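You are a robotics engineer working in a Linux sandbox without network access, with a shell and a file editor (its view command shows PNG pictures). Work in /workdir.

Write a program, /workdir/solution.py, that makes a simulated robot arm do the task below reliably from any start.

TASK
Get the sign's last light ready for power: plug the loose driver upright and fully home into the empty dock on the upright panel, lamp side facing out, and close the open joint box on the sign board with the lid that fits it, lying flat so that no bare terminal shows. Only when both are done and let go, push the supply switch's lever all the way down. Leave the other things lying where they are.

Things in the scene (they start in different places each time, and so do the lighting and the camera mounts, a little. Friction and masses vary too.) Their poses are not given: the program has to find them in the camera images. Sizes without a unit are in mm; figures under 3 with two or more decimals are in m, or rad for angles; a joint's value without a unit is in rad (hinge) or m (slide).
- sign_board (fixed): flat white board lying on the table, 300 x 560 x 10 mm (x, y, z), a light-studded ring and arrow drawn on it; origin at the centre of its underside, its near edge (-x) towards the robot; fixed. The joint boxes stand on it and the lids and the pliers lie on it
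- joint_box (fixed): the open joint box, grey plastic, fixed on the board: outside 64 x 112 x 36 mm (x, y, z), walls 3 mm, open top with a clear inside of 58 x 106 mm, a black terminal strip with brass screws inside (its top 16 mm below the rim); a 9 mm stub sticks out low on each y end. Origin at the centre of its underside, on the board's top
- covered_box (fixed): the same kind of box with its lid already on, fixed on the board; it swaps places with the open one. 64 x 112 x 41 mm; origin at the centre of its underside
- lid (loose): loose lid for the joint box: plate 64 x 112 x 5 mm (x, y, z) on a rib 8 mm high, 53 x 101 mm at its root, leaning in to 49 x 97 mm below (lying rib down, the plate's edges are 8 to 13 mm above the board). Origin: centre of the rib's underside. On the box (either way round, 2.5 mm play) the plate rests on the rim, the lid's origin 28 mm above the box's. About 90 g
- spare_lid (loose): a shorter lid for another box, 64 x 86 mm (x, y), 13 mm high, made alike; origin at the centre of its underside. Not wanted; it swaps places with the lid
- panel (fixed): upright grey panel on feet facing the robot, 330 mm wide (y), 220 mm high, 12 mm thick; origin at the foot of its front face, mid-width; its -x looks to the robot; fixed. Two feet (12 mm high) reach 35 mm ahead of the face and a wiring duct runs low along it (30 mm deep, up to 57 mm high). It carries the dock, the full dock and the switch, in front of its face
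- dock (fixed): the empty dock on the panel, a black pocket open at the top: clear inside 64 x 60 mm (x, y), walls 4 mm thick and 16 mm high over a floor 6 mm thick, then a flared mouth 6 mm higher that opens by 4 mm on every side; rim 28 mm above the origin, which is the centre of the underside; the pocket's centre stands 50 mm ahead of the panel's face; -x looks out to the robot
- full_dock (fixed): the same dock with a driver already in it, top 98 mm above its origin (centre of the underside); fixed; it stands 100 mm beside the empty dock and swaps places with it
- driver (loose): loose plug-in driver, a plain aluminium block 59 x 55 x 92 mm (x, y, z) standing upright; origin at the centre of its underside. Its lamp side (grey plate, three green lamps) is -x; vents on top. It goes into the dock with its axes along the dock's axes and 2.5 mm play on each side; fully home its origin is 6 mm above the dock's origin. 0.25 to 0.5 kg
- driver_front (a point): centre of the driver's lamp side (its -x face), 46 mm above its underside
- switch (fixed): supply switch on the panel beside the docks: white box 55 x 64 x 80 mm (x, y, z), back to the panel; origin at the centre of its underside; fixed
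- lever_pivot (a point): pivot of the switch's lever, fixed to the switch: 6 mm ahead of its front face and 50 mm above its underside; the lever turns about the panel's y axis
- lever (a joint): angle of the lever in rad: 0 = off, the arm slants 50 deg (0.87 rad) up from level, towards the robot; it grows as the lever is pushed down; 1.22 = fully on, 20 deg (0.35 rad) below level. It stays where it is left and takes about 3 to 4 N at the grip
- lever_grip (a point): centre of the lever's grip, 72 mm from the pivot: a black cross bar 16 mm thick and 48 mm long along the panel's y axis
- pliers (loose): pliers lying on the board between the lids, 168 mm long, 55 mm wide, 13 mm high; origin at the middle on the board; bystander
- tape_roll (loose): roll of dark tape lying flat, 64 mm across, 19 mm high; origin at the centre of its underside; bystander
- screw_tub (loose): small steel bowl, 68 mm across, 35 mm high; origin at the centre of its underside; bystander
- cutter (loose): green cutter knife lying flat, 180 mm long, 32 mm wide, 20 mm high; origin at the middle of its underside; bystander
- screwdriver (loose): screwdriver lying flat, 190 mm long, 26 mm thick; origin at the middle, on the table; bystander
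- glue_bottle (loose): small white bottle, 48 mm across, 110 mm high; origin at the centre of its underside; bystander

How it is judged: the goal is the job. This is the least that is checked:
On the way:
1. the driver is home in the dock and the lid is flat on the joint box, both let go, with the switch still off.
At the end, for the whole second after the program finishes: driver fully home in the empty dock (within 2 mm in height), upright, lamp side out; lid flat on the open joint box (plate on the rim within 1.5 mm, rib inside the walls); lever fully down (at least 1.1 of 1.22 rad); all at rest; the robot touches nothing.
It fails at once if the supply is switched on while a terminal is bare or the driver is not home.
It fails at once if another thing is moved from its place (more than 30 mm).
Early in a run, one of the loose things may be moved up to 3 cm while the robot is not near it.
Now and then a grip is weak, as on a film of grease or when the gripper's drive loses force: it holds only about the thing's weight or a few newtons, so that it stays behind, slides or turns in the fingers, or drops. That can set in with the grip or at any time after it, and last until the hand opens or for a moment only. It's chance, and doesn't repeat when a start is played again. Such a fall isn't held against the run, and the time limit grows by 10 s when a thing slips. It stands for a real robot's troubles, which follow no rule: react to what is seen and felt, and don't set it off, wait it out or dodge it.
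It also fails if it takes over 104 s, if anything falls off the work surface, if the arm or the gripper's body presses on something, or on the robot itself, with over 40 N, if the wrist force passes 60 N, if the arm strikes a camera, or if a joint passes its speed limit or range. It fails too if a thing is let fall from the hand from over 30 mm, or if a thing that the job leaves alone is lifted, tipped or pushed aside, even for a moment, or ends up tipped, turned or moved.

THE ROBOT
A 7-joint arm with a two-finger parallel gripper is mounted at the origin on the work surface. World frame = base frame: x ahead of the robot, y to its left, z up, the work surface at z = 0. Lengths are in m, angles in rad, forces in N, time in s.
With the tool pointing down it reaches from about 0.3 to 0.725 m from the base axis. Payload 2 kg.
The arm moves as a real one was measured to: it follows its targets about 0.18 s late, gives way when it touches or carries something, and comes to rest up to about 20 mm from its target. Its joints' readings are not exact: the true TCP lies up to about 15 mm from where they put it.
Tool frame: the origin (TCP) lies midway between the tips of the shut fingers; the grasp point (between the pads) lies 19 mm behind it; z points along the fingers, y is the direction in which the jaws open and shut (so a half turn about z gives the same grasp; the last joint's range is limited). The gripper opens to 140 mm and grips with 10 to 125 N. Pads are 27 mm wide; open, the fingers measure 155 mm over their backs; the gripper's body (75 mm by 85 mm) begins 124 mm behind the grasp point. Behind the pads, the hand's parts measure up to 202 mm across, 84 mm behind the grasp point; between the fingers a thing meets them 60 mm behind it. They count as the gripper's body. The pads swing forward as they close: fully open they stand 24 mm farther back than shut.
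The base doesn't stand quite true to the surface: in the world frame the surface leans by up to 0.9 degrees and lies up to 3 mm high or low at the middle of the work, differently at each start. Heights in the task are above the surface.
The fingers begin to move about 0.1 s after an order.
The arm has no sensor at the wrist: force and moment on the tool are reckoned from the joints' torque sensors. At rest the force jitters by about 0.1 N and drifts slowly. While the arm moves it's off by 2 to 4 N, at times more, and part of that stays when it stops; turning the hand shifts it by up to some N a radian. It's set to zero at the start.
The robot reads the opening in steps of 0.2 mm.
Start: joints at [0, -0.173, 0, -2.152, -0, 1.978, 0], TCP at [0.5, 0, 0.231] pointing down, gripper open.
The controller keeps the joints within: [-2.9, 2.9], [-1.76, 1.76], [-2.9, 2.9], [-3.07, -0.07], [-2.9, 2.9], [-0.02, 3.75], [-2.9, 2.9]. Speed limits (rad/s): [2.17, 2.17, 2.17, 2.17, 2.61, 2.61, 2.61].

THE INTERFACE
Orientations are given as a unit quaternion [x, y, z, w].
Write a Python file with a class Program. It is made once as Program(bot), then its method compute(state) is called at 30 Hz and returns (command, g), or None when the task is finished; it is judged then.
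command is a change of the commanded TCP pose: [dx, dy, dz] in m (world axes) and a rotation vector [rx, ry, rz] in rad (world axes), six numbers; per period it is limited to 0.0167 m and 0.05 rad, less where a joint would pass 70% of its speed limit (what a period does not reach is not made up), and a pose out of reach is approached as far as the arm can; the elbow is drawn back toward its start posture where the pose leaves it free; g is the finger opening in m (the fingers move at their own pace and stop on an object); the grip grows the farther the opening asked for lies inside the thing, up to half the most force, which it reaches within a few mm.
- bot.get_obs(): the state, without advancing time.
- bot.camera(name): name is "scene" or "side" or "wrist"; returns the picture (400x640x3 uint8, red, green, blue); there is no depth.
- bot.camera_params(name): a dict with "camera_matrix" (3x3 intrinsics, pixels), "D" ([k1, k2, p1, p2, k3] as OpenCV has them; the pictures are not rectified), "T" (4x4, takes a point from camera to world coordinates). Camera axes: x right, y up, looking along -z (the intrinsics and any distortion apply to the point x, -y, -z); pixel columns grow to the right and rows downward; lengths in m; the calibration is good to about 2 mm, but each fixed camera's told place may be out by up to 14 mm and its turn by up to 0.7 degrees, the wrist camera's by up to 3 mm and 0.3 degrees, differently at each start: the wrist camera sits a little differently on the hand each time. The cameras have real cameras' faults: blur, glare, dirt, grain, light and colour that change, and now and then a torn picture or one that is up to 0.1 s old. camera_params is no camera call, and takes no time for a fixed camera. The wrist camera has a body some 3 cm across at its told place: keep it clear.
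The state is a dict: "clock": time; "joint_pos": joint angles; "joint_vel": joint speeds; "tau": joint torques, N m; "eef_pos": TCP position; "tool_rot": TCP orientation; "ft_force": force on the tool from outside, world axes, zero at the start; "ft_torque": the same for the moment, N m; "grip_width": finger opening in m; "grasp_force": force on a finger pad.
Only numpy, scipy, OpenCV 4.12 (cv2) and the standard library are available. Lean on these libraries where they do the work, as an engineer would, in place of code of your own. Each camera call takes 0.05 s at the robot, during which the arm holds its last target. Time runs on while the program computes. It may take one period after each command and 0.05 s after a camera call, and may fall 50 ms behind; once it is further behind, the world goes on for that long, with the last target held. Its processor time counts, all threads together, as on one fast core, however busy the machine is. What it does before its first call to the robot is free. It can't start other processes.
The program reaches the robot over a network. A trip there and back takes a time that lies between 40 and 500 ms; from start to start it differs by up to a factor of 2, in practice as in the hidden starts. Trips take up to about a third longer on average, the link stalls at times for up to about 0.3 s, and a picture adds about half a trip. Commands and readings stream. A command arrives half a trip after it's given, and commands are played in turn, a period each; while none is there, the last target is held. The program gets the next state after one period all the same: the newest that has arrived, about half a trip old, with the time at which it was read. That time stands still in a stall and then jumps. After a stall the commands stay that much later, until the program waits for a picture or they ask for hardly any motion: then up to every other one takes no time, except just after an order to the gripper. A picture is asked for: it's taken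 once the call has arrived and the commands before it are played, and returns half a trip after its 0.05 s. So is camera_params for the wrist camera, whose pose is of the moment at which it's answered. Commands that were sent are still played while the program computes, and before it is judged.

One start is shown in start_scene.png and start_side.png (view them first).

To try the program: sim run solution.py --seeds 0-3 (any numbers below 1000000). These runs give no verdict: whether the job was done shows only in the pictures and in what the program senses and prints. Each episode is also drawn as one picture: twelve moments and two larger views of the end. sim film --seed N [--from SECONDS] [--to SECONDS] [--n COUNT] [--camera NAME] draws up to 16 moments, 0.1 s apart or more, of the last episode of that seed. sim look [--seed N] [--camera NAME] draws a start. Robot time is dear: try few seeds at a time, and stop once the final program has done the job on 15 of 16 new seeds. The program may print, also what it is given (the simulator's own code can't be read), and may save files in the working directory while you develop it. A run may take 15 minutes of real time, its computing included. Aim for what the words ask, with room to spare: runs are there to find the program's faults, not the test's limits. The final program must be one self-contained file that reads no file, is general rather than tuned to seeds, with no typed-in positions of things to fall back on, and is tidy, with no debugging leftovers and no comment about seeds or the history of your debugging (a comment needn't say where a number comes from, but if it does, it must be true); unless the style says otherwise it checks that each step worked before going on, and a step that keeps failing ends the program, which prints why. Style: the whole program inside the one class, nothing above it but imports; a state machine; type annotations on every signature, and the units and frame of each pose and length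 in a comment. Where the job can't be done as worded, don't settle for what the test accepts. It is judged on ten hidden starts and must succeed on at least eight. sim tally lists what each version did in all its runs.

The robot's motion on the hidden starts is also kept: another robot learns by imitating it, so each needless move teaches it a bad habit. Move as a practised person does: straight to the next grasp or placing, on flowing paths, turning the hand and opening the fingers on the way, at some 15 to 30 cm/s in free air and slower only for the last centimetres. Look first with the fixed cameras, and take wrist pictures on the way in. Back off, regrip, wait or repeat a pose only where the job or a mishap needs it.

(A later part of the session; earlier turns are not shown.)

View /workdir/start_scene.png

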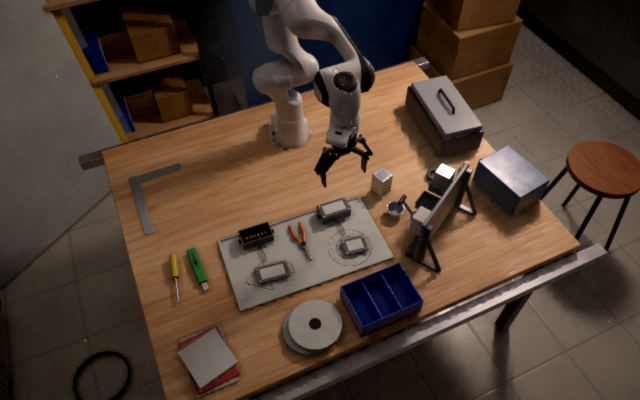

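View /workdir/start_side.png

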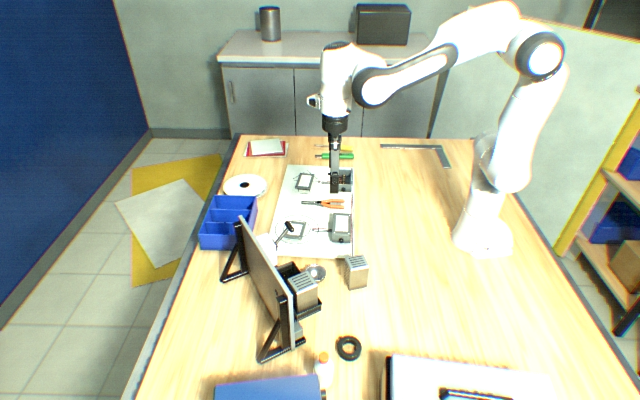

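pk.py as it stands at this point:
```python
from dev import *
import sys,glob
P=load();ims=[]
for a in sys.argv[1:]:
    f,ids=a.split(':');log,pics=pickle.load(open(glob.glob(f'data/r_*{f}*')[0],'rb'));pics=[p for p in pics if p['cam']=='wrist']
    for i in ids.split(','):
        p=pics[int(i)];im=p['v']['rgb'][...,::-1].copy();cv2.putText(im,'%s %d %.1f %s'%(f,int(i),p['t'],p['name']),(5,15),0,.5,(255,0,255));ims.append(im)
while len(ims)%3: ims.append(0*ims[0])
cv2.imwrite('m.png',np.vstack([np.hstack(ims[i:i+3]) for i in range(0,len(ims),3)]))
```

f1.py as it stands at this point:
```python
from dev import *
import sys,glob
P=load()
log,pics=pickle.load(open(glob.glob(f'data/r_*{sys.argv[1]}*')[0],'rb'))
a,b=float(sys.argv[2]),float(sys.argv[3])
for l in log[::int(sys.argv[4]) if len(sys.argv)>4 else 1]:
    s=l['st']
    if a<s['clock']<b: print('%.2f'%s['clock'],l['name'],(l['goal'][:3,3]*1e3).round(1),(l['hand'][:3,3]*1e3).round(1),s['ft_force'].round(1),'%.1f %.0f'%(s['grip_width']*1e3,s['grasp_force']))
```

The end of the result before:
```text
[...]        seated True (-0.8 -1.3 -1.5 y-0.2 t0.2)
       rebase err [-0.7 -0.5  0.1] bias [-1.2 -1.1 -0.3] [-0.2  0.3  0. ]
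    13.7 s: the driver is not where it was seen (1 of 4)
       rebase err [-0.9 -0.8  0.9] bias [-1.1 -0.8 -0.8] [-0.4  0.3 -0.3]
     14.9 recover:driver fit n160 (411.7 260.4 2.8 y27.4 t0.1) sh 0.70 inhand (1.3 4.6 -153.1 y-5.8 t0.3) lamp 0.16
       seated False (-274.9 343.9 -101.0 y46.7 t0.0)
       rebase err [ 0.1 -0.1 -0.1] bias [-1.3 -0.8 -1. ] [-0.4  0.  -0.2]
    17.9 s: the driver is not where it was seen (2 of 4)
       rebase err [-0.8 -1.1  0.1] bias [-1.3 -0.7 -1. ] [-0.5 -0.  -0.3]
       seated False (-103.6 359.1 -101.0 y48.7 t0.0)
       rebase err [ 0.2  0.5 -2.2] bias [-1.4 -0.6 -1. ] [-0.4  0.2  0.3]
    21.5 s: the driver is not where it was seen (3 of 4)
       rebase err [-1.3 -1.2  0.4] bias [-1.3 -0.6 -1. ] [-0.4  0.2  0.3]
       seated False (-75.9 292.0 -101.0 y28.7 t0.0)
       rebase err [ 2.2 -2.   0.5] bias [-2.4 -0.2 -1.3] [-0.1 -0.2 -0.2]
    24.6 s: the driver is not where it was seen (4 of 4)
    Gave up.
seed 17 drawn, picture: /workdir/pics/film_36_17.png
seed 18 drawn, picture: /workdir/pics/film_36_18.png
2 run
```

```bash
cd /workdir && python3 pk.py 237380679:3,4,5 221261485:9,10,11,13,14,15; python3 f1.py 237384124 4.3 5.8 1;  python3 f1.py 221261485 8.5 10.5 2
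```

View /workdir/m.png

```text
4.32 grasp:lid [ 626.4 -337.9    7.6] [ 626. -337.    7.] [ 1.6 -0.6  2.3] 136.0 0
4.35 grasp:lid [ 626.4 -337.9    7.6] [ 626.1 -336.9    7.1] [ 1.5 -0.4  2.5] 136.0 0
4.38 grasp:lid [ 626.4 -337.9    7.6] [ 626.2 -336.9    7.1] [ 1.5 -0.7  3.4] 135.1 0
4.42 grasp:lid [ 626.4 -337.9    7.6] [ 626.4 -336.8    7.1] [ 1.5 -0.8  2.8] 131.7 0
4.45 grasp:lid [ 626.4 -337.9    7.6] [ 626.4 -336.8    7.1] [ 1.  -1.   2.9] 127.8 0
4.48 grasp:lid [ 626.4 -337.9    7.6] [ 626.4 -336.7    7.1] [ 1.1 -1.1  2.8] 124.0 0
4.52 grasp:lid [ 626.4 -337.9    7.6] [ 626.5 -336.7    7. ] [ 1.  -0.7  2.6] 120.2 0
4.55 grasp:lid [ 626.4 -337.9    7.6] [ 626.5 -336.7    7. ] [ 1.1 -0.8  2.8] 116.4 0
4.58 grasp:lid [ 626.4 -337.9    7.6] [ 626.5 -336.7    7. ] [ 0.9 -0.9  2.6] 112.6 0
4.62 carry:lid [ 626.4 -337.9    7.6] [ 626.7 -336.9    7.6] [ 1.2 -1.8  3. ] 110.4 27
4.65 carry:lid [ 626.4 -337.9    7.9] [ 627.  -337.     8.1] [-0.1 -0.9  1.8] 110.4 29
4.68 carry:lid [ 626.4 -337.9    8.5] [ 627.  -337.     8.1] [-0.3 -1.1  0.8] 110.4 29
4.72 carry:lid [ 626.4 -337.9    9.7] [ 626.8 -336.9    7.8] [-0.5 -1.5  0.8] 110.4 29
4.75 carry:lid [ 626.4 -337.9   11.7] [ 626.6 -336.8    7.6] [-0.5 -1.   1.2] 110.4 29
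4.78 carry:lid [ 626.4 -337.8   14.4] [ 626.6 -336.8    7.6] [-0.2 -1.2  1. ] 110.4 29
4.82 carry:lid [ 626.3 -337.5   17.7] [ 626.6 -336.9    7.6] [-0.5 -1.2  2.3] 110.4 29
4.85 carry:lid [ 626.  -336.7   21.3] [ 626.6 -336.9    7.6] [-0.2 -1.1  1.9] 110.4 29
4.88 carry:lid [ 625.5 -335.    24.9] [ 626.6 -336.9    7.6] [-0.1 -1.3  0.8] 111.2 16
4.92 carry:lid [ 624.5 -332.2   28.2] [ 626.6 -336.9    7.6] [-0.2 -1.1  0.6] 111.6 6
4.95 carry:lid [ 623.2 -328.1   31. ] [ 626.6 -336.9    7.7] [-0.4 -0.6  0.3] 111.6 6
4.98 carry:lid [ 621.4 -322.7   33.2] [ 626.9 -337.     8.2] [-0.5 -0.5 -0.5] 111.8 5
5.02 carry:lid [ 619.3 -316.3   34.9] [ 627.2 -337.1    9.1] [-0.4  0.7 -0.8] 111.8 5
5.05 carry:lid [ 616.9 -309.1   36.2] [ 627.4 -337.1   10.6] [-0.1  0.2 -1.5] 111.8 5
5.08 carry:lid [ 614.4 -301.4   37.3] [ 627.4 -337.    12. ] [0.3 1.4 0.2] 111.8 5
5.11 carry:lid [ 611.8 -293.6   38.4] [ 627.3 -336.8   14.5] [-0.4  0.4 -1.6] 111.8 4
5.15 carry:lid [ 609.2 -285.7   39.4] [ 627.5 -336.3   18.3] [-0.5 -0.2 -1.3] 110.0 0
5.18 recover:lid [ 609.2 -285.7   39.5] [ 627.9 -335.3   21.7] [-0.4 -1.   0.7] 109.5 0
5.22 recover:lid [ 609.2 -285.7   39.7] [ 628.3 -333.5   25.3] [ 0.4 -2.3  0.4] 109.5 0
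5.25 recover:lid [ 609.2 -285.7   40.4] [ 628.3 -330.7   28.7] [ 1.5 -3.3  0.2] 109.5 0
5.28 recover:lid [ 609.2 -285.7   41.6] [ 627.5 -326.8   31.8] [-0.4 -1.3 -0.5] 109.5 0
5.32 recover:lid [ 609.2 -285.7   43.5] [ 626.2 -321.9   34.6] [ 2.5 -0.9  0.3] 109.5 0
5.35 recover:lid [ 609.2 -285.7   46.2] [ 624.8 -316.1   37.1] [ 0.8 -1.   1.6] 109.5 0
5.38 recover:lid [ 609.2 -285.7   49.7] [ 623.3 -309.8   39.3] [ 0.7 -0.5  1.1] 110.4 0
5.42 recover:lid [ 609.2 -285.7   53.7] [ 621.7 -303.5   41. ] [1.8 0.4 0.5] 117.5 0
5.45 recover:lid [ 609.2 -285.7   58.1] [ 620.  -297.4   42.5] [ 0.  -0.1  2.2] 125.6 0
5.48 recover:lid [ 609.2 -285.7   62.8] [ 618.4 -292.2   43.7] [-0.6  0.   2.2] 133.7 0
5.52 recover:lid [ 609.2 -285.8   67.4] [ 617.  -287.9   44.9] [ 0.4  0.7 -0.3] 135.8 0
5.54 recover:lid [ 609.3 -286.    71.9] [ 616.3 -285.6   45.8] [-0.9  1.6 -1.1] 136.0 0
5.58 recover:lid [ 609.6 -286.7   76.2] [ 615.7 -283.1   47.5] [-0.4  0.9  1.2] 136.0 0
5.62 recover:lid [ 610.2 -288.3   79.9] [ 615.7 -282.4   49.1] [0.6 0.8 0.1] 136.0 0
5.65 recover:lid [ 611.1 -290.9   83. ] [ 615.8 -282.4   51.1] [ 2.2  0.2 -0.3] 136.0 0
5.68 recover:lid [ 612.6 -294.7   85.4] [ 615.8 -282.8   53.4] [1.3 1.1 0.4] 136.0 0
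5.72 recover:lid [ 614.5 -299.8   87. ] [ 615.6 -283.1   55.9] [1.4 1.8 1. ] 136.0 0
5.75 recover:lid [ 616.8 -305.9   87.9] [ 615.2 -283.4   58.9] [ 0.3  1.4 -0.7] 136.0 0
5.78 recover:lid [ 619.3 -312.5   88.4] [ 614.7 -283.7   62.2] [ 0.6  1.8 -1. ] 136.0 0
8.54 seat:lid [471.1 -20.9  58.2] [503.7 -24.3  62.2] [-0.1  0.4  1.3] 110.4 28
8.61 seat:lid [470.8 -20.9  55.3] [494.6 -23.9  62. ] [-0.1  0.2  1.3] 110.4 28
8.68 seat:lid [470.8 -20.9  52.3] [486.1 -23.4  61.8] [-1.2  0.9  0.2] 110.4 28
8.74 seat:lid [470.8 -20.9  49.3] [479.2 -23.   61.5] [ 0.1 -0.   0.7] 110.4 28
8.81 seat:lid [470.8 -20.9  46.3] [474.5 -22.6  60.3] [-0.4  0.4  1.8] 110.4 28
8.88 seat:lid [470.8 -20.9  43.3] [472.  -22.3  58. ] [0.1 0.9 2.6] 110.4 28
8.94 seat:lid [470.8 -20.9  40.3] [470.7 -22.1  55.2] [-0.8  0.1  0.6] 110.4 28
9.00 seat:lid [470.8 -20.9  37.3] [469.9 -22.1  52.9] [ 0.2 -0.3  2.4] 110.4 28
9.07 seat:lid [470.8 -20.9  34.6] [469.4 -22.1  50.1] [-1.3 -0.1  2.3] 110.4 28
9.14 seat:lid [470.8 -20.9  32.6] [469.3 -22.1  46.9] [-0.6 -0.6  1.4] 110.4 28
9.21 seat:lid [470.8 -20.9  31.6] [469.3 -22.1  43.9] [-0.1 -1.1  2.1] 110.4 28
9.28 seat:lid [470.8 -20.9  31.3] [469.8 -22.1  43.1] [-1.7 -0.3  9.2] 110.4 29
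9.34 seat:lid [470.8 -20.9  31.3] [470.1 -22.   43.2] [-3.4 -0.2  9.2] 110.4 29
9.41 seat:lid [470.8 -20.9  31.3] [470.2 -22.   43.2] [-3.5 -0.3  9.1] 110.4 29
9.47 seat:lid [470.8 -20.9  31.3] [470.3 -22.   43.1] [-1.3 -0.1  3.1] 110.4 28
9.53 seat:lid [470.8 -20.9  31.3] [470.7 -22.1  41.8] [-0.5  0.3  4. ] 110.4 29
9.61 seat:lid [470.8 -20.9  31.3] [470.6 -22.2  39.1] [-1.1  0.5  1.1] 111.4 10
9.68 seat:lid [470.8 -20.9  31.3] [470.4 -22.2  36.6] [-1.9  0.4  1.2] 111.4 7
9.74 check:lid [470.8 -20.9  31.3] [471.6 -22.5  36.2] [-2.2  0.1  3.5] 111.6 5
9.81 check:lid [470.8 -20.9  32.2] [471.6 -22.5  36.2] [-3.  -0.2  5. ] 111.6 7
9.88 check:lid [470.6 -20.9  35.4] [471.6 -22.5  36.2] [-3.2 -0.1  5.1] 111.4 7
9.94 check:lid [470.3 -20.8  41.5] [471.6 -22.5  36.2] [-2.2  0.   2.9] 112.3 0
10.01 check:lid [469.9 -20.8  50. ] [471.1 -22.4  35.6] [-1.8  0.5  3.1] 127.5 0
10.07 check:lid [469.5 -20.8  59.2] [470.6 -22.2  35.3] [-2.1  1.   3.3] 135.8 0
10.14 check:lid [469.  -20.7  68.6] [470.6 -22.1  35.5] [-2.1  1.5  3.3] 136.0 0
10.21 check:lid [468.6 -20.7  77.8] [469.6 -22.1  37. ] [0.4 1.9 1.1] 136.0 0
10.28 check:lid [468.2 -20.7  86.2] [468.2 -22.3  40.9] [-1.3  0.4  0.1] 136.0 0
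10.34 check:lid [467.9 -20.6  92.3] [467.1 -22.5  47.5] [-0.4 -0.  -1.8] 136.0 0
10.41 check:lid [467.7 -20.6  95.4] [466.3 -22.8  56.3] [-0.6  1.  -1.3] 136.0 0
10.47 check:lid [467.7 -20.6  96.3] [466.  -23.   66.6] [-0.2  1.7  0.9] 136.0 0
```

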